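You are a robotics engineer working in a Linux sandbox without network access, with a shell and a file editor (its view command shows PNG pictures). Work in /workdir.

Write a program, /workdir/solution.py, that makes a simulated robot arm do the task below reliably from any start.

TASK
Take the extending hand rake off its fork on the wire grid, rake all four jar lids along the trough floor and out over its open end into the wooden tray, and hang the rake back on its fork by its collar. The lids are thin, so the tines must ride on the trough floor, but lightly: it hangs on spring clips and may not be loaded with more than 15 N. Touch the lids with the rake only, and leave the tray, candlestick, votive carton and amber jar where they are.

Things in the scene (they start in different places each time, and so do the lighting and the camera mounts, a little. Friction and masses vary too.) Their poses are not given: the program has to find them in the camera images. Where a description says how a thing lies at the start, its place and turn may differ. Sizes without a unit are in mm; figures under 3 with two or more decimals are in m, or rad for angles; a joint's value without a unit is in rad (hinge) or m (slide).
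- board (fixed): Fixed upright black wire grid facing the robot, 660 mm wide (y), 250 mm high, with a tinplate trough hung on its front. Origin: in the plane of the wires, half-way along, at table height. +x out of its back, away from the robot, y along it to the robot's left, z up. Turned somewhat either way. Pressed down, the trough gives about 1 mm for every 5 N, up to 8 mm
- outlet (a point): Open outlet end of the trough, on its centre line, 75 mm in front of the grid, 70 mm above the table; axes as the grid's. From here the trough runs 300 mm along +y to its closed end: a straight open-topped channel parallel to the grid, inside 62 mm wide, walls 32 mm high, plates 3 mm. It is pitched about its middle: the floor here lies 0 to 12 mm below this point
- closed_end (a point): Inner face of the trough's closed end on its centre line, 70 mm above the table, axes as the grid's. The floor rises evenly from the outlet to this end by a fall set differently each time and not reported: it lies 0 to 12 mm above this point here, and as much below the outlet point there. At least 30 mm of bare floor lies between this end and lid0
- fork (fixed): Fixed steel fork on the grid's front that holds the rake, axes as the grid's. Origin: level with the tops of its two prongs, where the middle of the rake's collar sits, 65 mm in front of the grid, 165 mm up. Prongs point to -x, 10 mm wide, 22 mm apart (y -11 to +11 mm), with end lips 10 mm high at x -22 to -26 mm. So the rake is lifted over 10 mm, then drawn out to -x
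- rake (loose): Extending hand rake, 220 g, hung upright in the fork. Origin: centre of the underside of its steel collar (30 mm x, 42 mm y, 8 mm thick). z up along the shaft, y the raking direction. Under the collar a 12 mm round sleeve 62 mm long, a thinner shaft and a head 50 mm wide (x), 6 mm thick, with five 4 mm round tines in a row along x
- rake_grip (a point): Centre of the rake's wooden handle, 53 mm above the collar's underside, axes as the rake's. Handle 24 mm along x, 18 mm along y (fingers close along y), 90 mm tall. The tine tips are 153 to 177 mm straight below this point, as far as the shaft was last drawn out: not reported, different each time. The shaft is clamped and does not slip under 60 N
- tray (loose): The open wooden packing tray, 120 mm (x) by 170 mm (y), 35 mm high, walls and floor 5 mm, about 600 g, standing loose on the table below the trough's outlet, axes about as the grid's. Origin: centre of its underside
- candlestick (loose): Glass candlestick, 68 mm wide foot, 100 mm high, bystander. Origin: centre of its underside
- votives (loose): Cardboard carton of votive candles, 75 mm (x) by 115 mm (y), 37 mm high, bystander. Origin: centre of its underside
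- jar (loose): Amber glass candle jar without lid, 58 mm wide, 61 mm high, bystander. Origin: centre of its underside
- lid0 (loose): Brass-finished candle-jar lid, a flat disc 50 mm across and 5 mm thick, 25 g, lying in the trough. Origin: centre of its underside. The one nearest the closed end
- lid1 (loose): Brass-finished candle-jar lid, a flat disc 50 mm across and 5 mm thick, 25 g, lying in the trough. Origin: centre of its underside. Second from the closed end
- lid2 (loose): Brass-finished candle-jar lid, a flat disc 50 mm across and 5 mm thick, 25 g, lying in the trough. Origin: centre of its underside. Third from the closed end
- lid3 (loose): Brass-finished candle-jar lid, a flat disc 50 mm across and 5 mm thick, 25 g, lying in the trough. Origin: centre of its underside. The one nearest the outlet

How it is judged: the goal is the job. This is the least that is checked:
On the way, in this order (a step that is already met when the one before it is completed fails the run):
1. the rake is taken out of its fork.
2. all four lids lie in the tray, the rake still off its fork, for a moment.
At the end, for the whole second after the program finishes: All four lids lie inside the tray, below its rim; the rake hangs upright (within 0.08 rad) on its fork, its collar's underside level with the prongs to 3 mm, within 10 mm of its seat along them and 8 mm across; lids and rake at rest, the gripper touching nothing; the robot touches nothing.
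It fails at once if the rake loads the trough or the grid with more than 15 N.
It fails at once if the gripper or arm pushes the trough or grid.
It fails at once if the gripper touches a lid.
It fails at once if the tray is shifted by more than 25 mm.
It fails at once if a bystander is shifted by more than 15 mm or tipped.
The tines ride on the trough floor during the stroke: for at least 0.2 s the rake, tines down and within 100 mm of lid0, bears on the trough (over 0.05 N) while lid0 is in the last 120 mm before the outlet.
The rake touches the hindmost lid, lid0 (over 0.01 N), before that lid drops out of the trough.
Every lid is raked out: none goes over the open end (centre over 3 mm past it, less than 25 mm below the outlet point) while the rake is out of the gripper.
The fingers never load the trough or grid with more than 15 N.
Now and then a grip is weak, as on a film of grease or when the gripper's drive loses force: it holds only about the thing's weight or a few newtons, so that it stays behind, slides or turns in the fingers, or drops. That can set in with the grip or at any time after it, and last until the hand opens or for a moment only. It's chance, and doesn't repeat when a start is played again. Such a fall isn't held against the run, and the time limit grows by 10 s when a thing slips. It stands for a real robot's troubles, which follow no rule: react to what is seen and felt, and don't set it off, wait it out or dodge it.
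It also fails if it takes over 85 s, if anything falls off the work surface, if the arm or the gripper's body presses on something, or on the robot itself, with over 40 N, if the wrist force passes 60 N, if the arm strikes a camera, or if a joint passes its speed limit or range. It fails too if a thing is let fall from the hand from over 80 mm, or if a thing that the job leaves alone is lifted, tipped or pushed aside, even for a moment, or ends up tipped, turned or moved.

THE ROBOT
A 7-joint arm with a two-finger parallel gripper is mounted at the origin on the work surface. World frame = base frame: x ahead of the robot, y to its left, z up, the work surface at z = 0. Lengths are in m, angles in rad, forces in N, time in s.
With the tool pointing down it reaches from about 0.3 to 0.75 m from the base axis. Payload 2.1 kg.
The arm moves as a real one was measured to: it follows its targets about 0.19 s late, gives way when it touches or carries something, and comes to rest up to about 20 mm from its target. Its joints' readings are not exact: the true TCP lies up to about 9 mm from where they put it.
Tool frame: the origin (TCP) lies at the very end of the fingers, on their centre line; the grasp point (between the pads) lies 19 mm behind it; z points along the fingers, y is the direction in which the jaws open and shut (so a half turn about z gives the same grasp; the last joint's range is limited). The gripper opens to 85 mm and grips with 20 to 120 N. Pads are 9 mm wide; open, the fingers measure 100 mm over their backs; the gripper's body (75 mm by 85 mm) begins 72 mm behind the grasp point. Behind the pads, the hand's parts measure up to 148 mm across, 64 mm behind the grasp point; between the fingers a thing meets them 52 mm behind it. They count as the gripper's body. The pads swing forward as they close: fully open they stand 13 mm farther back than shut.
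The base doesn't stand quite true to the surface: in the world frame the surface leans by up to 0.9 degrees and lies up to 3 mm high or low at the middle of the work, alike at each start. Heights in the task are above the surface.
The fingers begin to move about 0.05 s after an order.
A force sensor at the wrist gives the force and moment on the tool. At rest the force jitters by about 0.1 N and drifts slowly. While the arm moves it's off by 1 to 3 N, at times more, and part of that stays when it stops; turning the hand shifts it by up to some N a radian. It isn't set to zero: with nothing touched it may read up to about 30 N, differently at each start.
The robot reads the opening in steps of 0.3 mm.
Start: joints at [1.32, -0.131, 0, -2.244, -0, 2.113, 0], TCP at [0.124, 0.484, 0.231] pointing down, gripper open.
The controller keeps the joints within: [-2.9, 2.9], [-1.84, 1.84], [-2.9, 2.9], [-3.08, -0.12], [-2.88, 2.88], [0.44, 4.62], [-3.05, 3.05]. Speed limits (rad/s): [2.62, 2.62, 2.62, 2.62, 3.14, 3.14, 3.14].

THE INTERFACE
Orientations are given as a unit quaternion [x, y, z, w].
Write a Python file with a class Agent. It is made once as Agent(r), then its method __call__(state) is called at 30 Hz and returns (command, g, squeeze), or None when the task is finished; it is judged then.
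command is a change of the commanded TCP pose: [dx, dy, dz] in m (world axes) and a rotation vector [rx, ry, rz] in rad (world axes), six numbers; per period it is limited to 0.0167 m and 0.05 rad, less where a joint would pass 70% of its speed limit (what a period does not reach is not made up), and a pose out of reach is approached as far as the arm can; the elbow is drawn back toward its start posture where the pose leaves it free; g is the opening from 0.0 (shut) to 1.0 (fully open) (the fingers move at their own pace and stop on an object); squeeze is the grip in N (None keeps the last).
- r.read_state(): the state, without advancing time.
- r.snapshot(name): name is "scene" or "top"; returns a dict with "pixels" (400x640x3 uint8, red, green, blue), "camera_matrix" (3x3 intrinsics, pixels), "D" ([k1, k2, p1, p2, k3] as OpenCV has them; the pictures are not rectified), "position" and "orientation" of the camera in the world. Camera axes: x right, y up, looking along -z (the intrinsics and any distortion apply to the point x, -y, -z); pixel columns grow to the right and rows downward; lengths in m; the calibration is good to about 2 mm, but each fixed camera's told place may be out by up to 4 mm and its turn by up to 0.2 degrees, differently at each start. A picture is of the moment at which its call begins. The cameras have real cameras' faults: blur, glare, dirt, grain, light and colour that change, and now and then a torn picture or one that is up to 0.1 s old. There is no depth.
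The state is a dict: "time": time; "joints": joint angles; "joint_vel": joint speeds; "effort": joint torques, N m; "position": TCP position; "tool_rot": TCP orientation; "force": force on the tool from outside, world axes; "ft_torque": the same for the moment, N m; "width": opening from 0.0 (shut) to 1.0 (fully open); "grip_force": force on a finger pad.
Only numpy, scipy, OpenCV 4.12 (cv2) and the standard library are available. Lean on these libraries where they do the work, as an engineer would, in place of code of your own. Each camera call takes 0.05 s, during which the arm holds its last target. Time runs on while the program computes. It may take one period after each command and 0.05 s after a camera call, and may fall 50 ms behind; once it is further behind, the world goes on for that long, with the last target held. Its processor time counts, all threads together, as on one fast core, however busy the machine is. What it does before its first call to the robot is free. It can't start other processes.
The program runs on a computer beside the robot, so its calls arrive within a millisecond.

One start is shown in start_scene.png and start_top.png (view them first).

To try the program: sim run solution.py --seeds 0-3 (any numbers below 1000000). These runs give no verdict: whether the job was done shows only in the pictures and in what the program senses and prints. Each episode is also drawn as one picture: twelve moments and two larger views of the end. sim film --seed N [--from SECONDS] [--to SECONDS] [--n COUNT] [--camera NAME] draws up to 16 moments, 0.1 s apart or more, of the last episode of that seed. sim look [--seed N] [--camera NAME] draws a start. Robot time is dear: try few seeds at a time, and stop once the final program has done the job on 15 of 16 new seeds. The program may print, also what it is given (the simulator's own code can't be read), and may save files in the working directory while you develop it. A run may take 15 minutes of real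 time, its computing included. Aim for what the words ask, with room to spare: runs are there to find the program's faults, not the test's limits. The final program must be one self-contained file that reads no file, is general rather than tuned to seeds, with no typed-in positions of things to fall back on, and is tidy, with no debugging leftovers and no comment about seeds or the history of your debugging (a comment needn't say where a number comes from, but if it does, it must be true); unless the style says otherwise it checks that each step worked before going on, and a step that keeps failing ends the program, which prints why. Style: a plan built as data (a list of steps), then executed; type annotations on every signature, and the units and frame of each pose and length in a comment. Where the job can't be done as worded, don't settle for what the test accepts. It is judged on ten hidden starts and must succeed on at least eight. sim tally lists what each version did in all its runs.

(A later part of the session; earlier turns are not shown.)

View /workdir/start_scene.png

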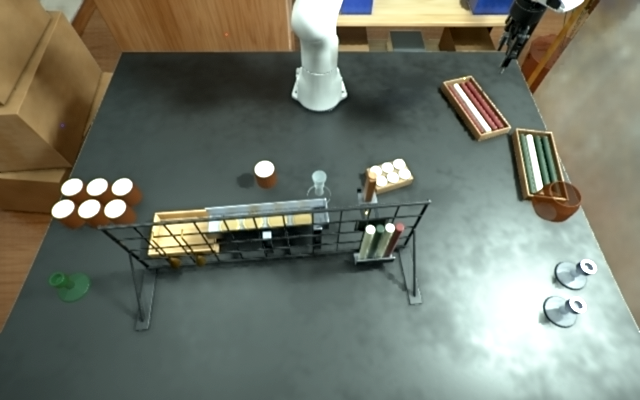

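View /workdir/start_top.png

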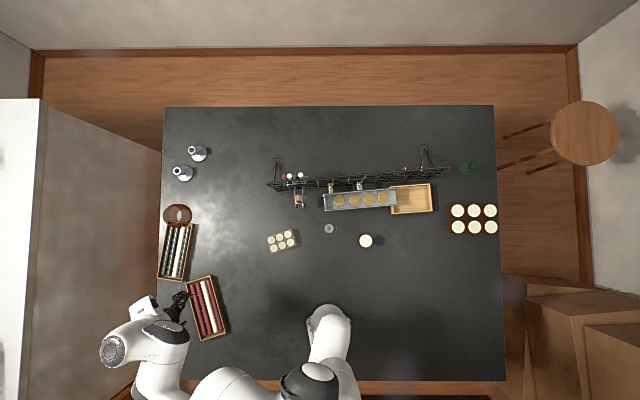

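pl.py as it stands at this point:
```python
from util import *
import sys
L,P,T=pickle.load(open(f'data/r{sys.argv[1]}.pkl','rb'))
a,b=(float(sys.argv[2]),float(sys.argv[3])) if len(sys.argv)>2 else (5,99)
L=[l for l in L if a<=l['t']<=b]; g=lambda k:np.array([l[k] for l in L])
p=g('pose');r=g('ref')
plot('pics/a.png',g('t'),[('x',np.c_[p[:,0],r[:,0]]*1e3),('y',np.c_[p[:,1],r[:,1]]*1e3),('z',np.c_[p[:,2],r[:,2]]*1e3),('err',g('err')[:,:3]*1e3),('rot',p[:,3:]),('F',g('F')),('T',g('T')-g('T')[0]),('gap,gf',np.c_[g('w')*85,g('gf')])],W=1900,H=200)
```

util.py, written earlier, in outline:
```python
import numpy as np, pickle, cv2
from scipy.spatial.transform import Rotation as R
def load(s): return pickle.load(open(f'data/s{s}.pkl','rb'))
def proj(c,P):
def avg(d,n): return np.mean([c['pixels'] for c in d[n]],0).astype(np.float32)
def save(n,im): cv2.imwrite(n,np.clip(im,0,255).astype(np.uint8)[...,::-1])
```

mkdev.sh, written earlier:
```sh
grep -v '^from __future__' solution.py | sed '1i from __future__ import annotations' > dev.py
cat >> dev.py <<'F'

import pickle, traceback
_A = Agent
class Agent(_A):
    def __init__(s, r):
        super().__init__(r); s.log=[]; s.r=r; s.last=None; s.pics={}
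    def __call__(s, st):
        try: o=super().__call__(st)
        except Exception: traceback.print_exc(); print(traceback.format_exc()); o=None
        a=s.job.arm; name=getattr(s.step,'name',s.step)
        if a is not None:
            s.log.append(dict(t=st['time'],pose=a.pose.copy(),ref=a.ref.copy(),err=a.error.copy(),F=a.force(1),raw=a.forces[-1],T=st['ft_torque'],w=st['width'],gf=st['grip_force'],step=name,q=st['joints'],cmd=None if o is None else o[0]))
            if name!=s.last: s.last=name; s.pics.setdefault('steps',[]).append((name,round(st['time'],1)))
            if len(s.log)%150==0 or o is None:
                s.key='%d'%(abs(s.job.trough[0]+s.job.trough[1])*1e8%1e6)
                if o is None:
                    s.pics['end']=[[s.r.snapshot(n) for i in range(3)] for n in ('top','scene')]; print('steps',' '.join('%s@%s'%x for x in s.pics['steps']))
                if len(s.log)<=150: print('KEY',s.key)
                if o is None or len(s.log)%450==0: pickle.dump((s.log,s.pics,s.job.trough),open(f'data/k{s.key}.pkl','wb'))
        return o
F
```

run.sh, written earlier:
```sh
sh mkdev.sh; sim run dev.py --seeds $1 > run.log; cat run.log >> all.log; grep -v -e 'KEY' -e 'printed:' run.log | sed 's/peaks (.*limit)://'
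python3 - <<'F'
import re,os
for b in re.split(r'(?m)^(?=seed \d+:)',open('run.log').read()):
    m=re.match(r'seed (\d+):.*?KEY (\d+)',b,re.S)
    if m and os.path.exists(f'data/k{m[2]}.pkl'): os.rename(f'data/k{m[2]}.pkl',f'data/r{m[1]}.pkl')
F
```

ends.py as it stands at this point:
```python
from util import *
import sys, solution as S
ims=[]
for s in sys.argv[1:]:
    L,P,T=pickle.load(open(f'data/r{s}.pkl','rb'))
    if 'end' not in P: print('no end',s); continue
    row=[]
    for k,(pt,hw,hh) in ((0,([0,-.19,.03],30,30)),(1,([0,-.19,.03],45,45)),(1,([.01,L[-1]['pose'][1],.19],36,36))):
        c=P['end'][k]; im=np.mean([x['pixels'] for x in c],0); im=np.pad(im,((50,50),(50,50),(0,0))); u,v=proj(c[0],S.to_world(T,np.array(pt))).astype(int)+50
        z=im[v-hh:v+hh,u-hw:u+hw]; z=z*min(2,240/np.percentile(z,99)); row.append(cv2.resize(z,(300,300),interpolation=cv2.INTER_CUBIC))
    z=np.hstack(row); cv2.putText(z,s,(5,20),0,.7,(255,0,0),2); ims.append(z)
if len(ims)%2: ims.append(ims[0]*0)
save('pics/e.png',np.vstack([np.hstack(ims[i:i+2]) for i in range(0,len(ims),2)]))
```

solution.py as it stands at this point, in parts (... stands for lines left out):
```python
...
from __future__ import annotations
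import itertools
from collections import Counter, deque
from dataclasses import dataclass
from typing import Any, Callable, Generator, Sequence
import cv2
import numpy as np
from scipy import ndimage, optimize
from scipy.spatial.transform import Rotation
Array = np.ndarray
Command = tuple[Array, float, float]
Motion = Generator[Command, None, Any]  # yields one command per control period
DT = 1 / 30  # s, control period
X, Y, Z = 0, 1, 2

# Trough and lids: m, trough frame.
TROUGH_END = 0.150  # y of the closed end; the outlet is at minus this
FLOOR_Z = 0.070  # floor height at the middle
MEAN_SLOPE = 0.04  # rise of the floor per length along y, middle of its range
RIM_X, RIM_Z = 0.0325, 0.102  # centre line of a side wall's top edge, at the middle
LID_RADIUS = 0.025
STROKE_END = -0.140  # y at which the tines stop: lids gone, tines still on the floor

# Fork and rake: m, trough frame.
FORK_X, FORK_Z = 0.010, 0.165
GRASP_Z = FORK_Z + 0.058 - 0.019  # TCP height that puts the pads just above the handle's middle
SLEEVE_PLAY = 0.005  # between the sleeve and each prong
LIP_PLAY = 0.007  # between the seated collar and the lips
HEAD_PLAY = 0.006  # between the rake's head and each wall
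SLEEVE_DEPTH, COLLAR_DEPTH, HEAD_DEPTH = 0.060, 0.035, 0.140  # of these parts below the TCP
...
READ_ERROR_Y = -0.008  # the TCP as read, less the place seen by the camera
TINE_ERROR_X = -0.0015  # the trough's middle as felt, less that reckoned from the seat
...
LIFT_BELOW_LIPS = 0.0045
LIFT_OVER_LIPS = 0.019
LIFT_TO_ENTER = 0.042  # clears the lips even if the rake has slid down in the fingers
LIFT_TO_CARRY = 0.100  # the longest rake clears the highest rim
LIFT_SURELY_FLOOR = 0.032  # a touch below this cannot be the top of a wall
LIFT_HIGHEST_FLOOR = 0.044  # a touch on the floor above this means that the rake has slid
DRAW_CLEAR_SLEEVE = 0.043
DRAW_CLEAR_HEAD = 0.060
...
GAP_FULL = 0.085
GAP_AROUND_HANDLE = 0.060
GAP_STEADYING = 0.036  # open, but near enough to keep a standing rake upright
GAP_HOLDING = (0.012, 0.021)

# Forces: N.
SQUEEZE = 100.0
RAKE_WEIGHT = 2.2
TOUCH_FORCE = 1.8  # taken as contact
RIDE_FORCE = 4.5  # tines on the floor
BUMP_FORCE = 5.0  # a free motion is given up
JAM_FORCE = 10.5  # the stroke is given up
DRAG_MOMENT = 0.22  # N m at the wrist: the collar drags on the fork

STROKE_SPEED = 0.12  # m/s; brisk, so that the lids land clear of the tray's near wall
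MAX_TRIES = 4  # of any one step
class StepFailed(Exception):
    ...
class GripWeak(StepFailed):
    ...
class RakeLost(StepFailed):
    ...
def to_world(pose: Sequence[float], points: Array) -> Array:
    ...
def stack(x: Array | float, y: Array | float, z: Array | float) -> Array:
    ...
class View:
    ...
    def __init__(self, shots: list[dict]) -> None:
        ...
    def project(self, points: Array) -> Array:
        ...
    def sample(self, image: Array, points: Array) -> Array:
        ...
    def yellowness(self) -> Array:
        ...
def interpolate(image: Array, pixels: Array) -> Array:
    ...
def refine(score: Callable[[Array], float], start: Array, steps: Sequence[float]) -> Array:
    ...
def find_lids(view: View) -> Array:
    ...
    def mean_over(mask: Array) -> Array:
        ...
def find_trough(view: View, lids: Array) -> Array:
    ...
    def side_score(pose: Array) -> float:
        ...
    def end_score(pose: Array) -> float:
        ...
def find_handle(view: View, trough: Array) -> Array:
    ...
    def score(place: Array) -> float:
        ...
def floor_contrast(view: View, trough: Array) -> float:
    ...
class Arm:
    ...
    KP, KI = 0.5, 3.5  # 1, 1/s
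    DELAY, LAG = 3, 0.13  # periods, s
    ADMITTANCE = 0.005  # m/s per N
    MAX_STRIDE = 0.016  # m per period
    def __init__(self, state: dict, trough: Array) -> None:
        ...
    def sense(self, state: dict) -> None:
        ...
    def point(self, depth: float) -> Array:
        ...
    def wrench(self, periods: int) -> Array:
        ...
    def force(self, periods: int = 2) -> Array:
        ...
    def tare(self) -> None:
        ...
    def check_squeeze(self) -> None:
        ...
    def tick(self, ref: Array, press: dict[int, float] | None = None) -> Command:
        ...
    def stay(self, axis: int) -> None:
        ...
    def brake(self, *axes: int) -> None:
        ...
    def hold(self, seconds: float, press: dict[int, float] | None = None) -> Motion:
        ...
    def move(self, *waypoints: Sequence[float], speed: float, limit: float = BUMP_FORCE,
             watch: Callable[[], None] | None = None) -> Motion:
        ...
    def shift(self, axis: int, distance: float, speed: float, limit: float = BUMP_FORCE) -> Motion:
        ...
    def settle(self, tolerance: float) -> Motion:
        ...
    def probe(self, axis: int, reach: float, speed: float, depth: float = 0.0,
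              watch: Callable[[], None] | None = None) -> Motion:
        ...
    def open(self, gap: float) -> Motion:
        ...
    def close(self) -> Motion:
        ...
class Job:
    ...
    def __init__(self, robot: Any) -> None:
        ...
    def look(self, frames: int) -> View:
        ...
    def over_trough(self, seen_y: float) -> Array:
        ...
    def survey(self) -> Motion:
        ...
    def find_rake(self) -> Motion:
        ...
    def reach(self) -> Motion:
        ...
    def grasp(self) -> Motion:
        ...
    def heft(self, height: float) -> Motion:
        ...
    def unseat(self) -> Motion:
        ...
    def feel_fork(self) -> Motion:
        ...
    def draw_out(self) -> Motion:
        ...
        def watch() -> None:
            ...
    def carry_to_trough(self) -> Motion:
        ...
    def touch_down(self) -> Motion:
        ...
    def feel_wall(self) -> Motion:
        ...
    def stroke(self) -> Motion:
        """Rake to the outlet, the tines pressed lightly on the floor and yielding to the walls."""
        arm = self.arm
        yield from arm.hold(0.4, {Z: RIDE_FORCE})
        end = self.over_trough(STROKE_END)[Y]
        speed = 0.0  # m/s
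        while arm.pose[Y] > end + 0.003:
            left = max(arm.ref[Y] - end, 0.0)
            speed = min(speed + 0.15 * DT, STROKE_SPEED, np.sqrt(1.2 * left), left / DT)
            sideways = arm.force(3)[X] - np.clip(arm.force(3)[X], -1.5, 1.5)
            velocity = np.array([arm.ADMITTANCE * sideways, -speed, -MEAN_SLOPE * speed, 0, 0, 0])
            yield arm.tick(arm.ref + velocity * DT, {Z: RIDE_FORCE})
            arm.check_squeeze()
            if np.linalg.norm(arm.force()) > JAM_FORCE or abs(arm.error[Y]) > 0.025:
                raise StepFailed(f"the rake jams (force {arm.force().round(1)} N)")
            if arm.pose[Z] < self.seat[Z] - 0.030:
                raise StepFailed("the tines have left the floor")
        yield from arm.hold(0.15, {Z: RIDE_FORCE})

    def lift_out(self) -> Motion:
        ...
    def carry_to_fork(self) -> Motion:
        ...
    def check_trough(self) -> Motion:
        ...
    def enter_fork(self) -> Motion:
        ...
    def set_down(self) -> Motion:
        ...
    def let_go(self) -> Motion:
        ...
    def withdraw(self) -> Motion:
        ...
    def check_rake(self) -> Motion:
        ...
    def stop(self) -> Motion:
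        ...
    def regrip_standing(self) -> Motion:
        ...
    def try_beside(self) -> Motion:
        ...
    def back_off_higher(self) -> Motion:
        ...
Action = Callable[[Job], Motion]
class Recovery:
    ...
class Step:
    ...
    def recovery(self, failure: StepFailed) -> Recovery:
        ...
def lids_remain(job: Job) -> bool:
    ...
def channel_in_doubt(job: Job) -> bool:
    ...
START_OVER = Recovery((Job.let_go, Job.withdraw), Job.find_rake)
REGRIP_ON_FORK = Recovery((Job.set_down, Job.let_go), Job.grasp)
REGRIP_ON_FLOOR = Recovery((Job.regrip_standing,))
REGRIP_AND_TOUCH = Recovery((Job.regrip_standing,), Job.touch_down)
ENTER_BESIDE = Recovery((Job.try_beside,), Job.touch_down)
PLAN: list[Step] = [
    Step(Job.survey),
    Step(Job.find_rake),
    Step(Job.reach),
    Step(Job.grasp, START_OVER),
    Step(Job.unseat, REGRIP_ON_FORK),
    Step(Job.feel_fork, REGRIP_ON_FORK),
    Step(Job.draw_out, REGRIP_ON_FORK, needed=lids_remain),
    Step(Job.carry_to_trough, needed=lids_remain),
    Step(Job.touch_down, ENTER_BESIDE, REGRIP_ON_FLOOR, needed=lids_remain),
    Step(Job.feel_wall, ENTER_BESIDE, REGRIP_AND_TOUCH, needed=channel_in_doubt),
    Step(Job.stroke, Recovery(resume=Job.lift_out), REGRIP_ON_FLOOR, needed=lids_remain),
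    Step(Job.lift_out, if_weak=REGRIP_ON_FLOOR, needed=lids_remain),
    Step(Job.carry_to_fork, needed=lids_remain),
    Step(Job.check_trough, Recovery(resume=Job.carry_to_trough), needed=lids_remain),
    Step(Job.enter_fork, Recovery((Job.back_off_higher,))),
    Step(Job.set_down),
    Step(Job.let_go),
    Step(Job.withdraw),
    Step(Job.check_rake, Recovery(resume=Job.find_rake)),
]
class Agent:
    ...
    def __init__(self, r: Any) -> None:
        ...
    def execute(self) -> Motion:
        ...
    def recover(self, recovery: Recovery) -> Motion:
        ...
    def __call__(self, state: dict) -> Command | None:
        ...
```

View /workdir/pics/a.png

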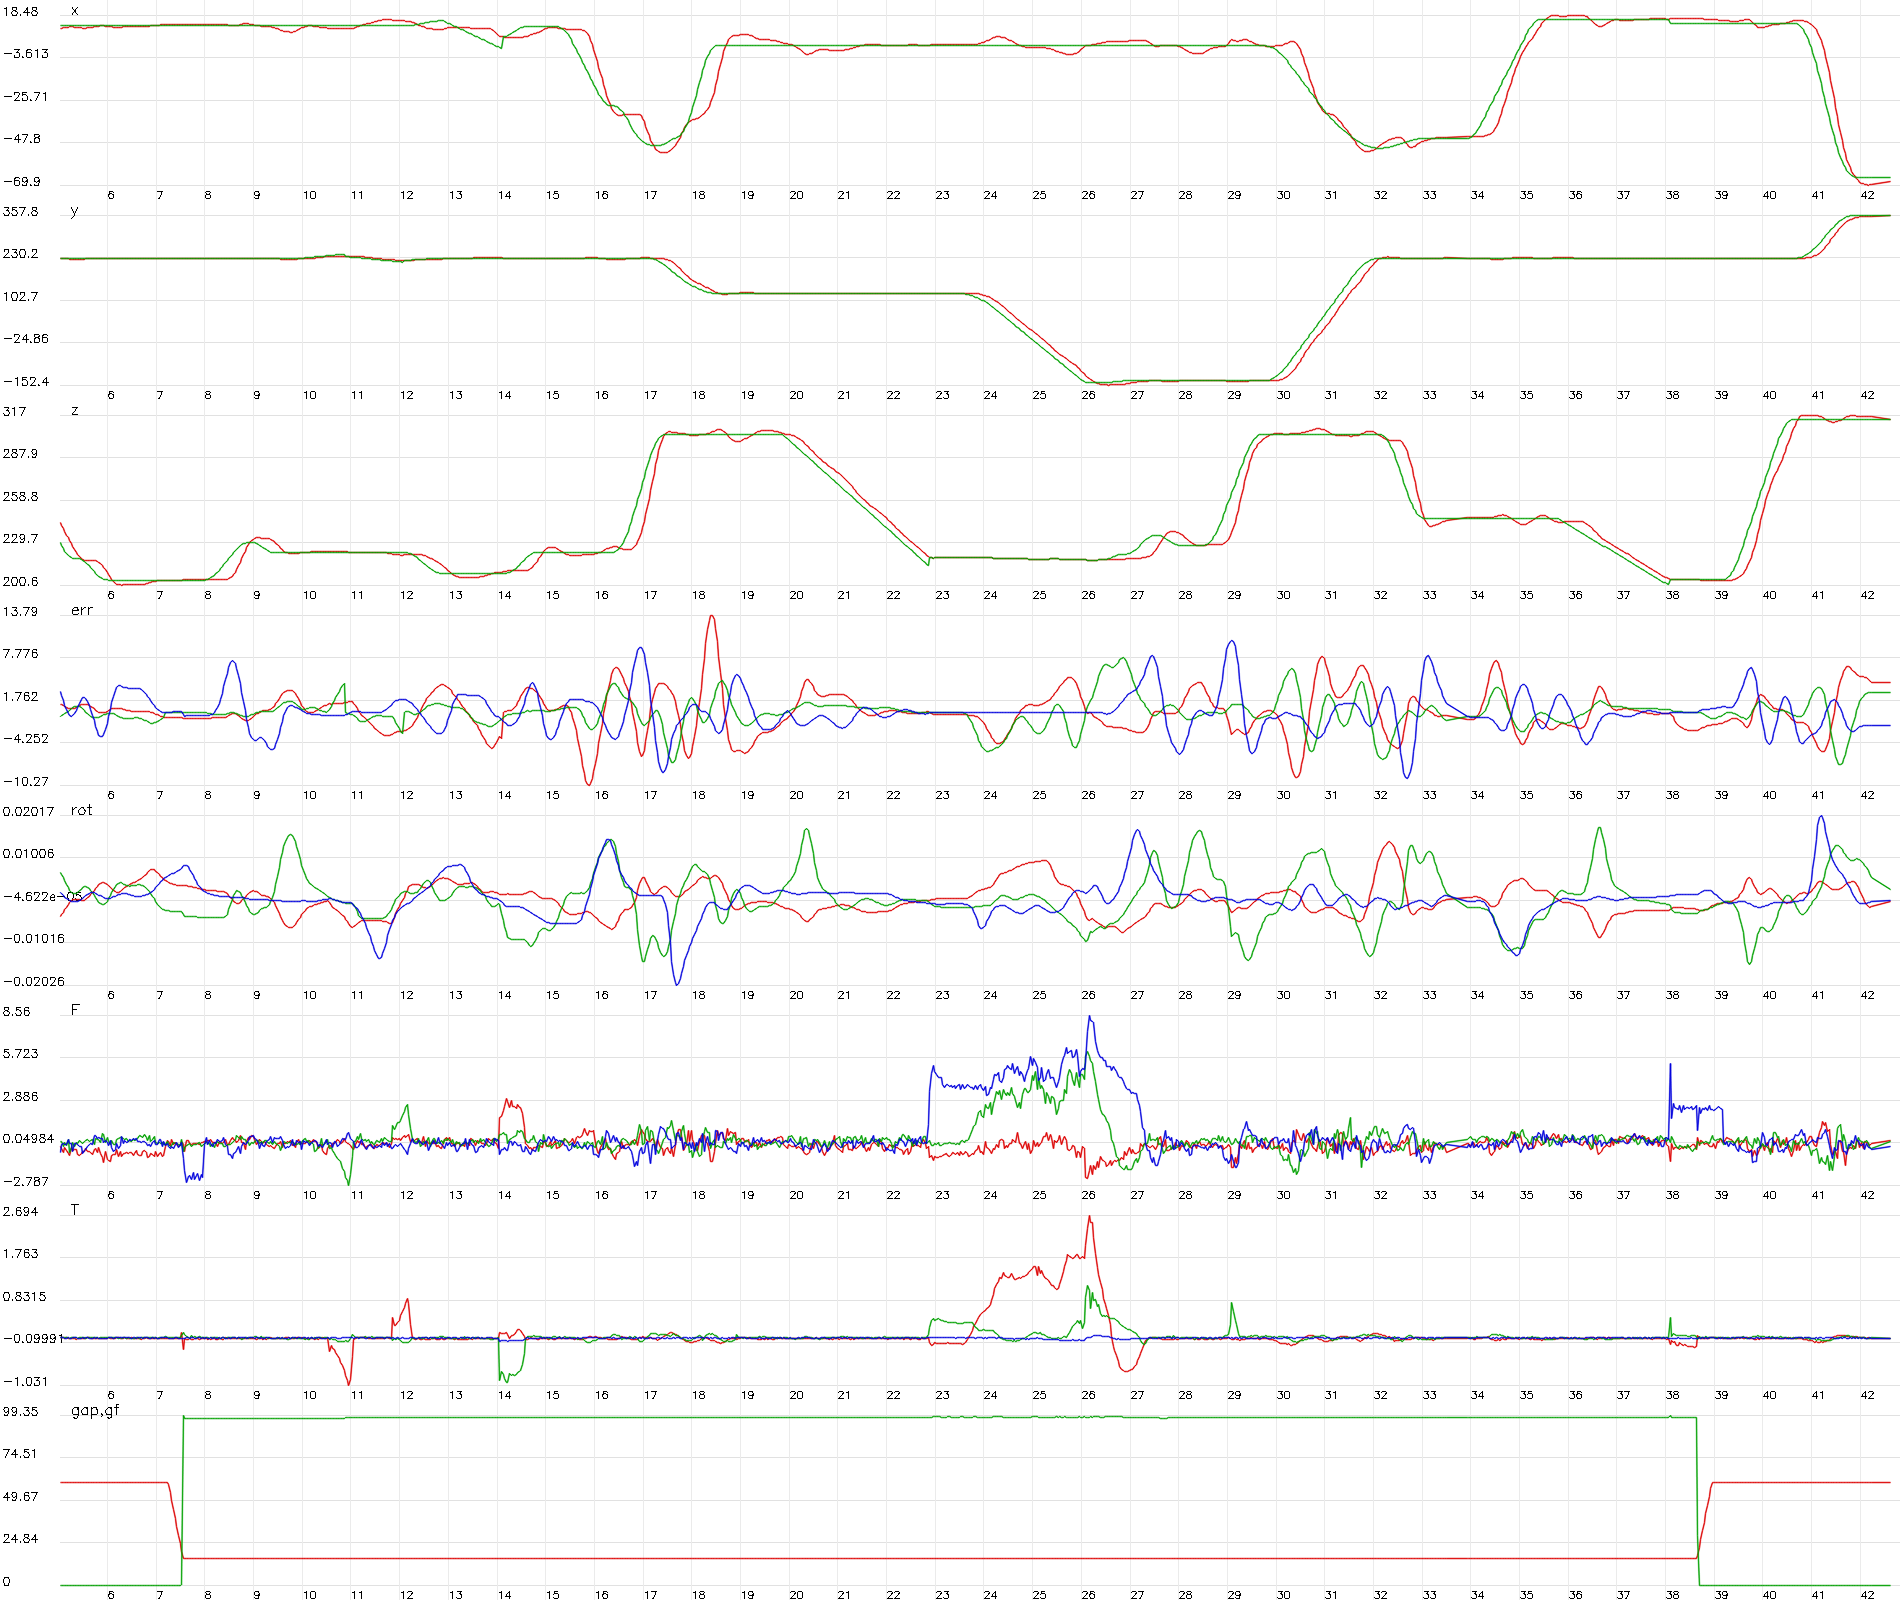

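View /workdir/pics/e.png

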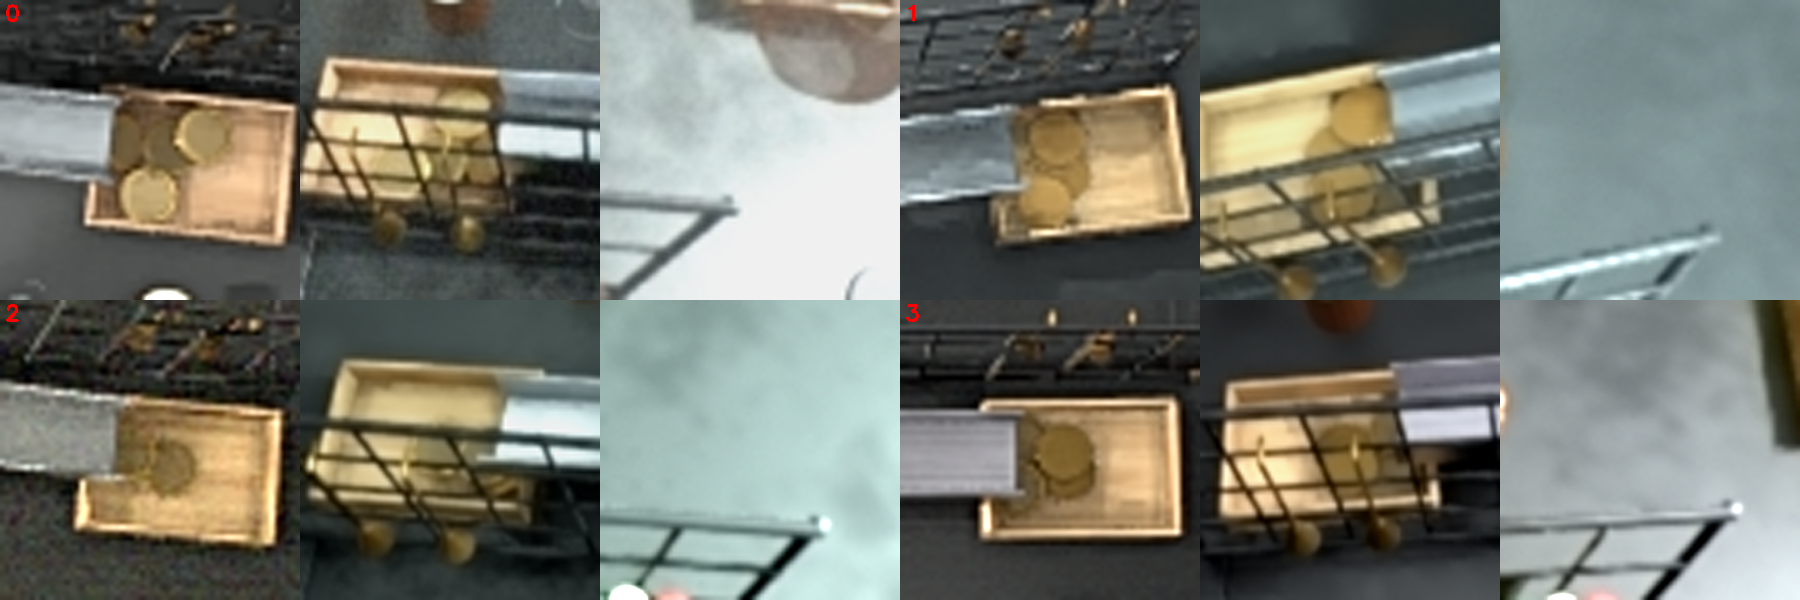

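```bash
cd /workdir; python3 - <<'E'
s=open('solution.py').read()
s=s.replace("RIDE_FORCE = 4.5","RIDE_FORCE = 3.5").replace("STROKE_END = -0.140","STROKE_END = -0.137")
s=s.replace("-speed, -MEAN_SLOPE * speed, 0, 0, 0])","-speed, -MEAN_SLOPE / 2 * speed, 0, 0, 0])").replace("np.sqrt(1.2 * left)","np.sqrt(0.8 * left)")
open('solution.py','w').write(s)
s=open('ends.py').read()
s=s.replace("L[-1]['pose'][1],.19","L[-1]['pose'][1]-.125,.19")
s=s.replace("    row=[]\n","""    row=[]
    F=np.array([l['F'] for l in L if l['step']=='stroke']); A=np.array([l['F'] for l in L if l['step'] in ('touch_down','feel_wall','stroke','lift_out')])
    if len(F)>30: print(s,'stroke Fz %.1f..%.1f'%(F[15:,2].min(),F[:,2].max()),'|F|max in trough %.1f'%np.linalg.norm(A,axis=1).max(),'min pad %.0f'%min(l['gf'] for l in L if l['step'] in ('unseat','feel_fork','draw_out','carry_to_trough','touch_down','stroke','lift_out','carry_to_fork','enter_fork','set_down')))
""")
open('ends.py','w').write(s)
s=open('mkdev.sh').read()
s=s.replace("        try: o=super().__call__(st)\n","        st=s.pre(st)\n        try: o=s.post(super().__call__(st))\n").replace("    def __call__(s, st):","    def pre(s,st): return st\n    def post(s,o): return o\n    def __call__(s, st):")
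s+='[ -n "$INJ" ] && cat inj.py >> dev.py; true\n'
open('mkdev.sh','w').write(s)
E
cat > inj.py <<'E'
_B=Agent
# key: trough x in mm -> (step, delay s, kind, ticks)
CASES={548:('stroke',1.8,'fake',0),627:('unseat',0.0,'open',999),603:('draw_out',0.35,'open',999),530:('lift_out',0.1,'open',999)}
exec(open('cases.txt').read())
class Agent(_B):
    t0=None; on=False; done=False; n=0
    def pre(s,st):
        x=s.job.trough[0]*1000
        k=[k for k in CASES if abs(k+.5-x)<.9]
        if not k: return st
        s.case=c=CASES[k[0]]
        if s.step.action.__name__==c[0] and s.t0 is None: s.t0=st['time']
        if s.t0 is not None and not s.done and st['time']>=s.t0+c[1]:
            s.on=s.done=True; print('INJECT',c,round(st['time'],1))
            if c[2]=='shift': s.job.entry_shift=c[3]; s.on=False
            if c[2]=='entry': s.job.entry_y=c[3]; s.on=False
        if s.on and c[2]=='fake': st=dict(st,grip_force=9.)
        if s.on and c[2]=='open': st=dict(st,grip_force=97.)
        return st
    def post(s,o):
        if s.on and o is not None:
            s.n+=1
            if o[1]>.3 or (s.case[2]=='open' and s.n>s.case[3]): s.on=False
            elif s.case[2]=='open': return o[0],(s.case[4] if len(s.case)>4 else .0183)/.085,20.
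        return o
E
echo > cases.txt; INJ=1 bash run.sh 0-3; python3 ends.py 0 1 2 3
```

View /workdir/pics/e.png

```text
seed 0: ran (55.65 s, 0.1 s of it while the program computed)
   {'wrist_N': 4.13, 'joint_speed': 0.32}
    DBG slot [-0.0078  0.0108 -0.0016]
    DBG floor 0.0348
    DBG floor 0.0349
    INJECT ('stroke', 1.8, 'fake', 0) 29.5
    stroke failed: the fingers press with only 9 N
    DBG palm -0.028810656928273504
    DBG left 0.01361117
    DBG seat [ 0.0019  0.0001 -0.0167]
    DBG off [-0.0014  0.0011]
    Done: the trough is empty and the rake hangs on its fork.
    steps survey@0.0 find_rake@0.4 reach@0.8 grasp@4.9 unseat@8.8 feel_fork@10.8 draw_out@16.2 carry_to_trough@17.3 touch_down@21.4 feel_wall@23.9 stroke@27.7 lift_out@36.5 carry_to_fork@40.0 check_trough@43.9 enter_fork@44.3 set_down@45.9 let_go@49.8 withdraw@50.4 check_rake@53.6
seed 1: ran (51.99 s, 0.07 s of it while the program computed)
   {'wrist_N': 4.16, 'joint_speed': 0.29}
    INJECT ('unseat', 0.0, 'open', 999) 9.0
    unseat failed: the rake's weight is not felt
    DBG seat [ 0.     -0.0013  0.0201]
    DBG slot [-0.0146  0.0108 -0.0024]
    DBG floor 0.0165
    DBG left 0.030574627
    DBG seat [ 0.0023  0.0003 -0.0008]
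    DBG off [0.0034 0.0006]
    Done: the trough is empty and the rake hangs on its fork.
    steps survey@0.0 find_rake@0.5 reach@0.8 grasp@5.0 unseat@9.0 grasp@13.0 unseat@16.1 feel_fork@18.0 draw_out@23.1 carry_to_trough@24.2 touch_down@27.6 stroke@30.7 lift_out@34.0 carry_to_fork@37.4 check_trough@41.1 enter_fork@41.6 set_down@43.1 let_go@46.3 withdraw@46.9 check_rake@50.0
seed 2: stopped at 38.52 s: the arm or the gripper's body pressed on something with over 40 N (gripper body on rake_c1) (38.52 s)
   {'wrist_N': 6.99, 'joint_speed': 0.3}
    unseat failed: the fingers press with only 43 N
    DBG seat [ 0.0009 -0.      0.0008]
    DBG slot [-0.0079  0.0108  0.005 ]
    feel_fork failed: something is in the way (force [ 1.8 -0.9  8.7] N)
    DBG seat [0.0022 0.0003 0.0076]
    DBG slot [-0.0079  0.0109 -0.0097]
    INJECT ('draw_out', 0.35, 'open', 999) 33.0
    draw_out failed: the rake drags on the fork
    DBG seat [ 0.0025 -0.0001  0.0212]
seed 3: ran (52.42 s, 0.07 s of it while the program computed)
   {'wrist_N': 6.41, 'joint_speed': 0.31}
    DBG slot [-0.0062  0.0108  0.0007]
    DBG floor 0.0154
    INJECT ('lift_out', 0.1, 'open', 999) 26.5
    lift_out failed: the rake's weight is not felt
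    DBG palm -0.038118833468636454
    DBG left 0.02486235
    DBG seat [ 0.0022 -0.0003 -0.0172]
    DBG off [0.0008 0.    ]
    Done: the trough is empty and the rake hangs on its fork.
    steps survey@0.0 find_rake@0.5 reach@0.8 grasp@4.0 unseat@8.0 feel_fork@9.9 draw_out@15.2 carry_to_trough@16.4 touch_down@19.8 stroke@23.0 lift_out@26.3 carry_to_fork@36.9 check_trough@40.6 enter_fork@41.1 set_down@42.6 let_go@46.6 withdraw@47.2 check_rake@50.4
seed 0 drawn, picture: /workdir/pics/film_37_0.png
seed 1 drawn, picture: /workdir/pics/film_37_1.png
seed 2 drawn, picture: /workdir/pics/film_37_2.png
seed 3 drawn, picture: /workdir/pics/film_37_3.png
4 run
0 stroke Fz -0.5..5.2 |F|max in trough 5.8 min pad 0
1 stroke Fz 0.8..5.1 |F|max in trough 5.9 min pad 0
no end 2
3 stroke Fz 2.0..7.2 |F|max in trough 9.0 min pad 0
```

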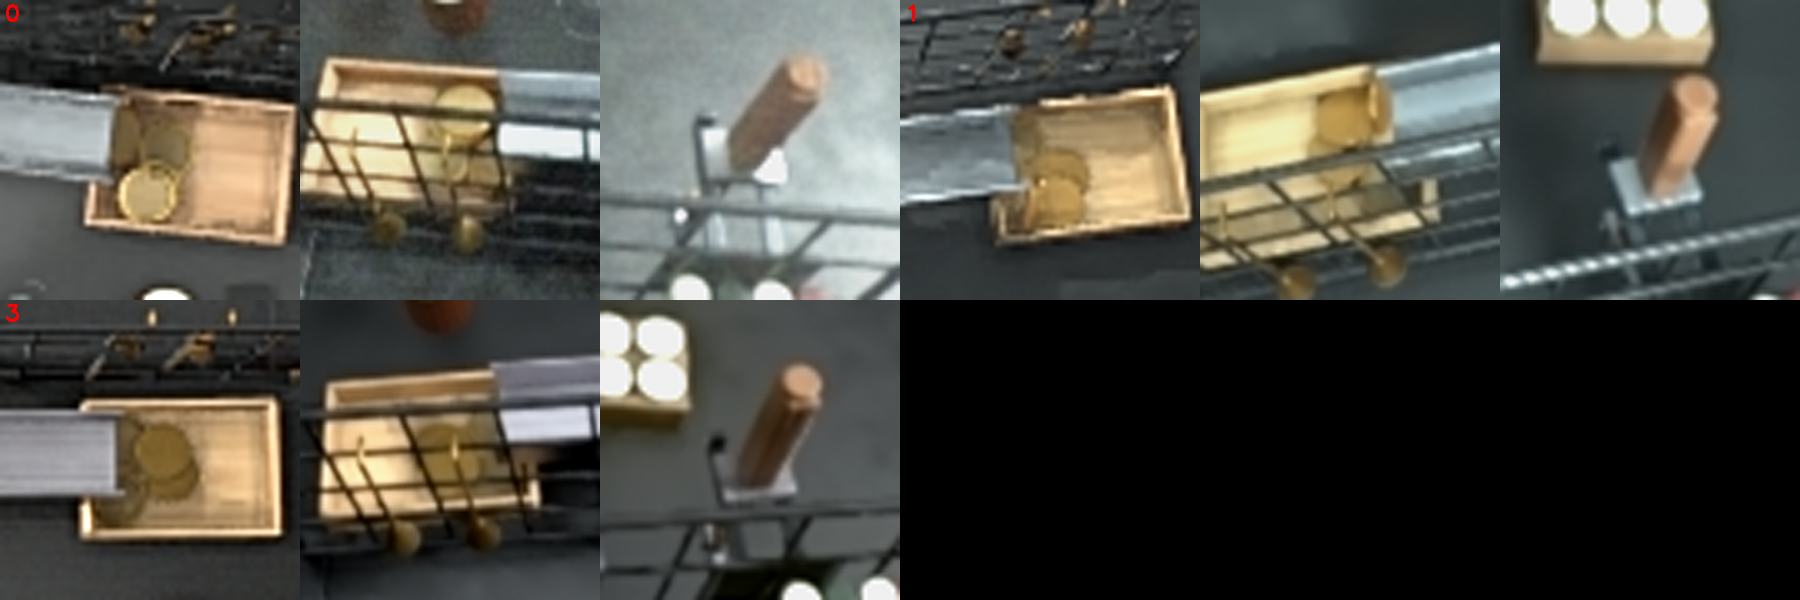

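```bash
cd /workdir; python3 pl.py 2 8 40; sim film --seed 2 --from 30 --to 38.5 --n 16 --camera scene
```

View /workdir/pics/a.png

View /workdir/pics/film_37_2.png

```text
picture: /workdir/pics/part_1_2.png
```

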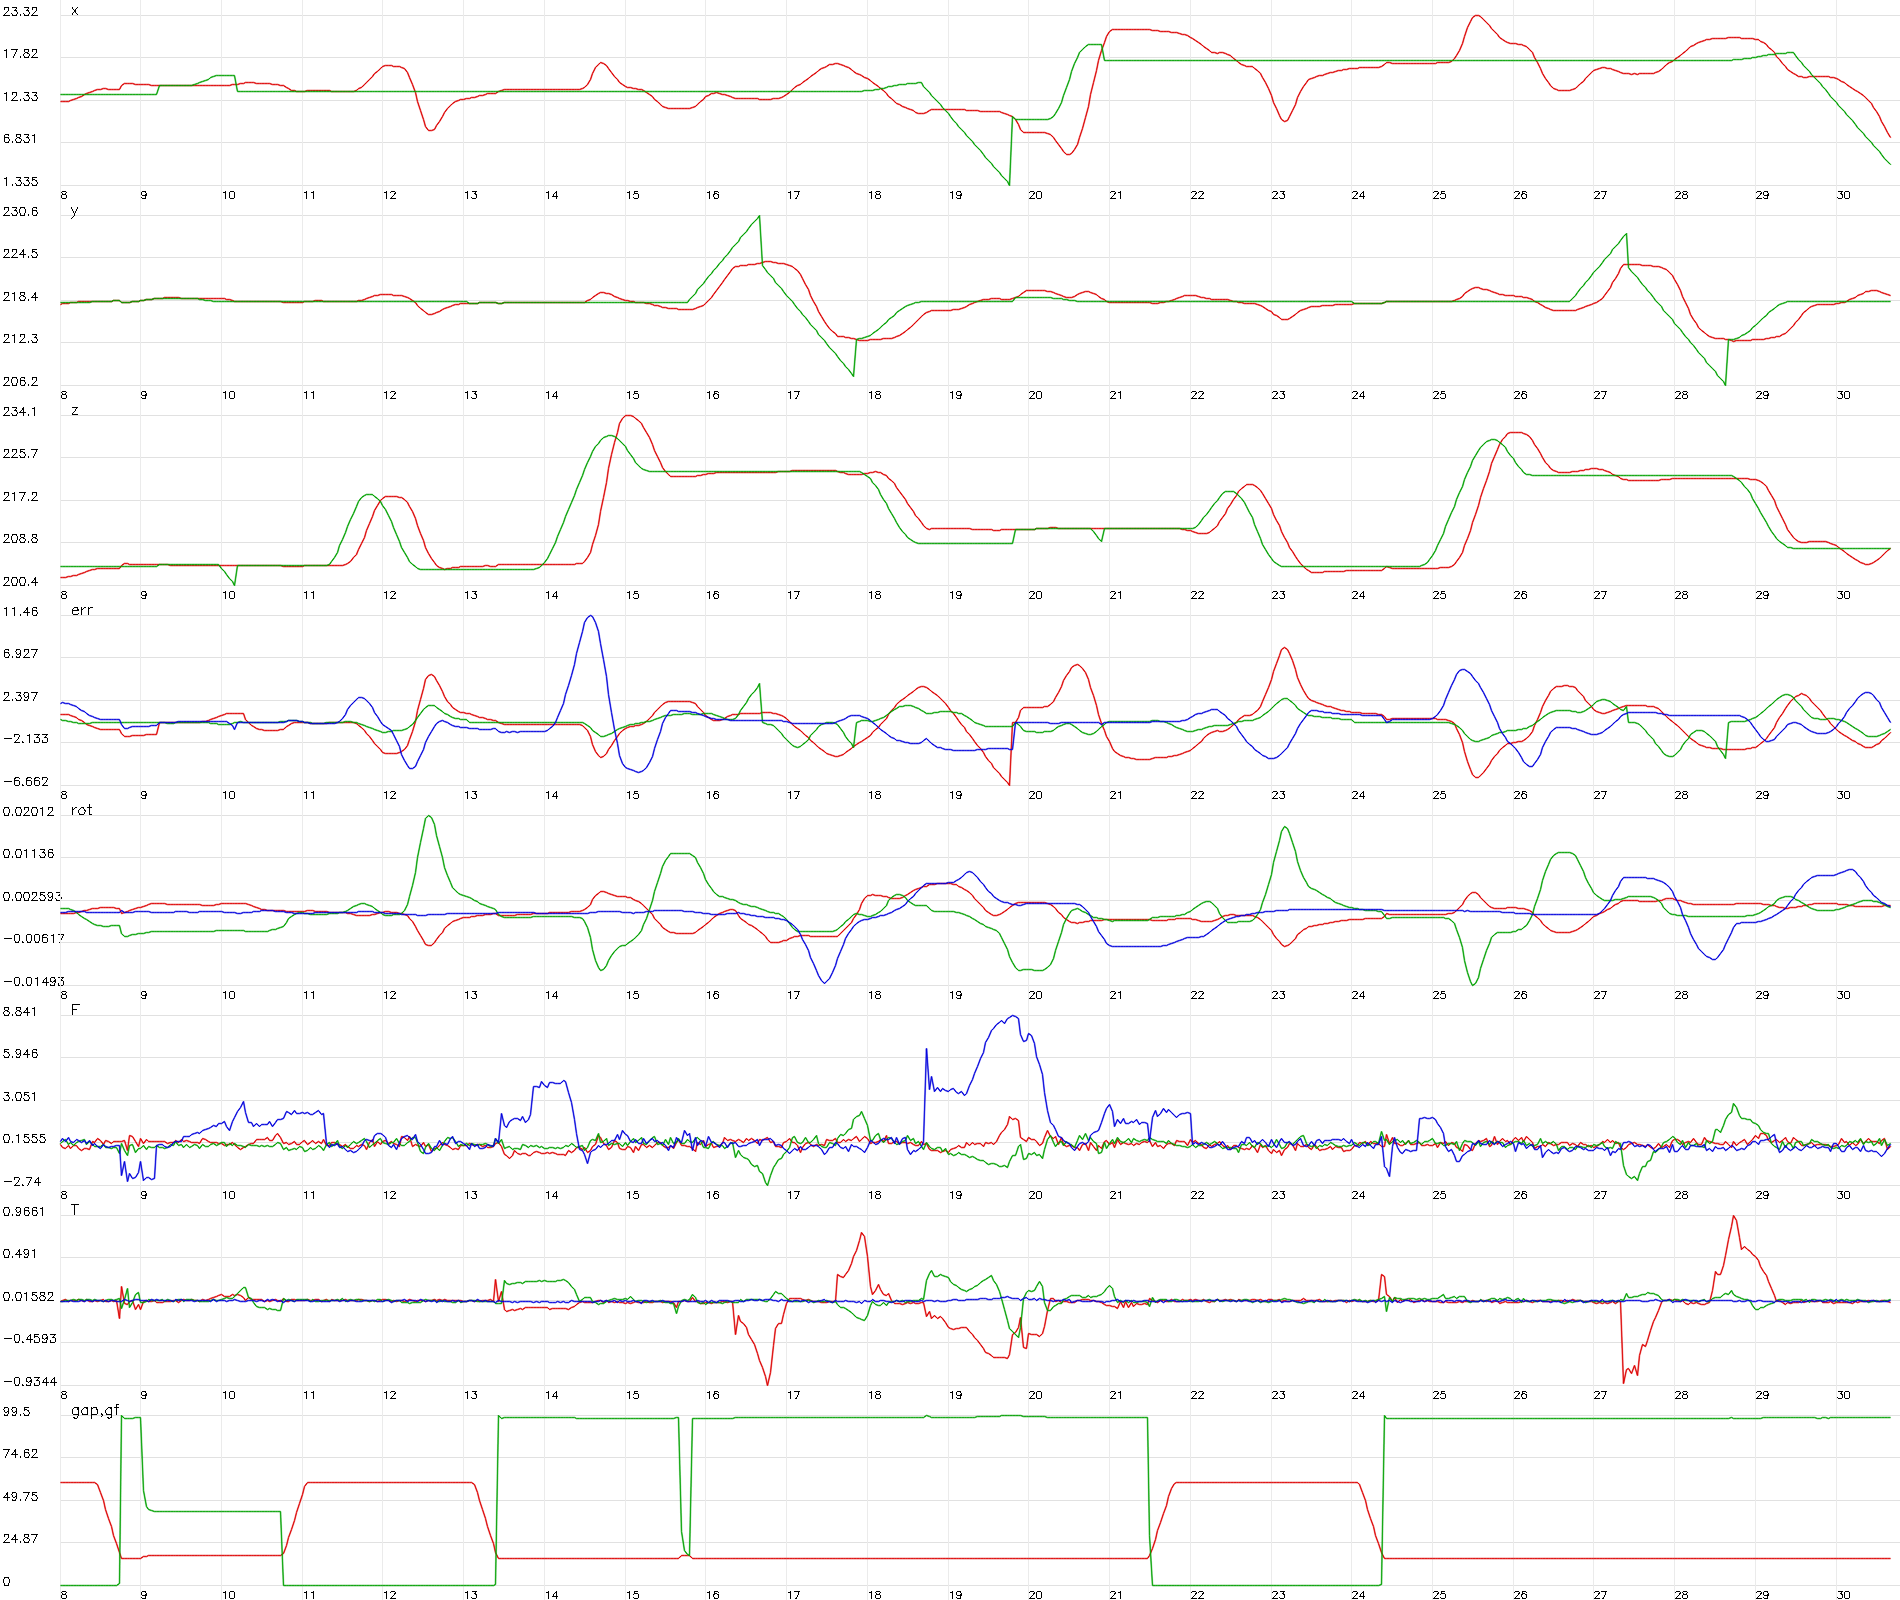

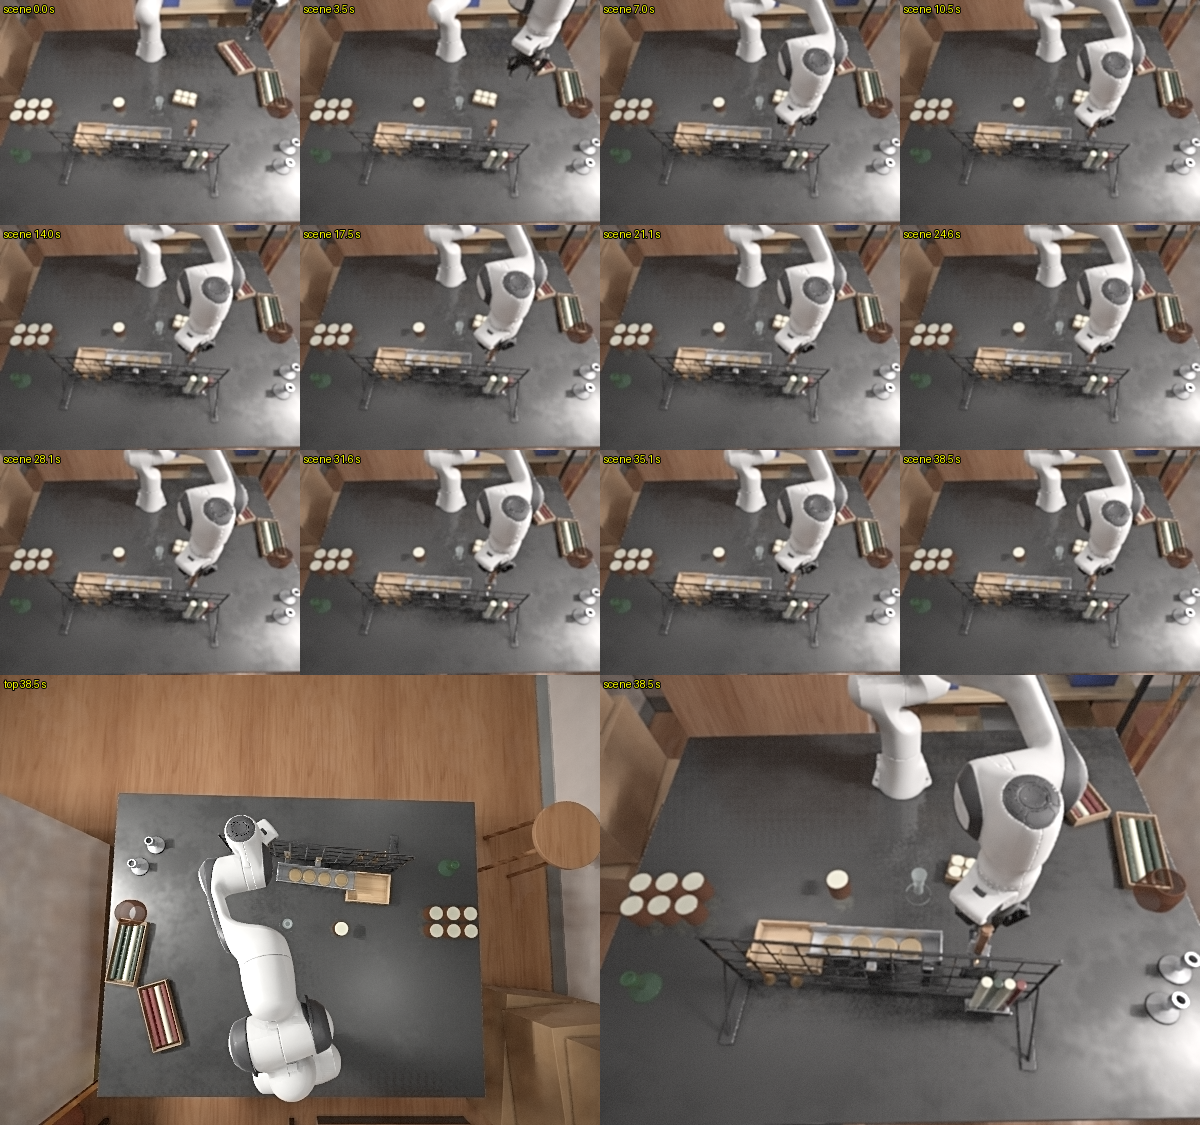

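```bash
cd /workdir; cat > tray.py <<'E'
from util import *
import solution as S, sys
ims=[]
for s in sys.argv[1:]:
    L,P,T=pickle.load(open(f'data/r{s}.pkl','rb'))
    if 'end' not in P: continue
    X,Y=np.meshgrid(np.arange(.075,-.075,-.0005),np.arange(-.10,-.26,-.0005),indexing='ij')
    row=[]
    for k in (0,1):
        c=P['end'][k]; im=np.mean([x['pixels'] for x in c],0).astype(np.float32); uv=proj(c[0],S.to_world(T,np.stack([X,Y,X*0+.012],-1))).astype(np.float32)
        z=cv2.remap(im,uv[...,0],uv[...,1],cv2.INTER_LANCZOS4); row.append(z*min(2,240/np.percentile(z,99)))
    z=np.hstack(row); cv2.putText(z,s,(5,20),0,.7,(255,0,0),2); ims.append(z)
while len(ims)%3: ims.append(ims[0]*0)
save('pics/e.png',np.vstack([np.hstack(ims[i:i+3]) for i in range(0,len(ims),3)]))
E
python3 tray.py 0 1 3; python3 - <<'E'
from util import *
for s in (0,1,2,3,5,6,7):
    L,P,T=pickle.load(open(f'data/r{s}.pkl','rb'))
    g=lambda k:np.array([l[k] for l in L]); st=g('step'); p=g('pose'); t=g('t')
    Tq=R.from_euler('z',-T[2]).apply(g('T')); F=g('F')
    acc=np.linalg.norm(np.gradient(np.gradient(p[:,:3],t,axis=0),t,axis=0),axis=1)
    emp=(st=='grasp')&(g('w')>.6)&(t<9); car=(g('gf')>80)&np.isin(st,['lift','feel_fork','unseat'])&(p[:,2]>.215)&(t<20)
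    car&=np.abs(Tq[:,0]-np.median(Tq[emp,0]))<.06
    m=(emp|car)&(acc<.1)
    A=np.c_[np.ones(len(t)),p[:,4],car][m]; x=np.linalg.lstsq(A,Tq[m,1],rcond=None)[0]
    A2=np.c_[np.ones(len(t)),p[:,3],car][m]; y=np.linalg.lstsq(A2,Tq[m,0],rcond=None)[0]
    print(s,(m&emp).sum(),(m&car).sum(),'slope',x[1].round(2),'rake x in hand mm',(x[2]/2.2*1e3).round(1),'y',(-y[2]/2.2*1e3).round(1))
E
```

View /workdir/pics/e.png

```text
0 53 52 slope -2.38 rake x in hand mm -3.2 y 6.9
1 55 64 slope -1.88 rake x in hand mm -11.9 y 7.2
2 56 44 slope -0.97 rake x in hand mm -6.1 y 7.4
3 47 74 slope -1.73 rake x in hand mm -2.1 y 3.7
5 47 37 slope -0.83 rake x in hand mm -3.8 y 2.0
6 57 41 slope 0.02 rake x in hand mm 1.4 y 3.4
7 39 37 slope -0.61 rake x in hand mm 0.2 y 5.1
```

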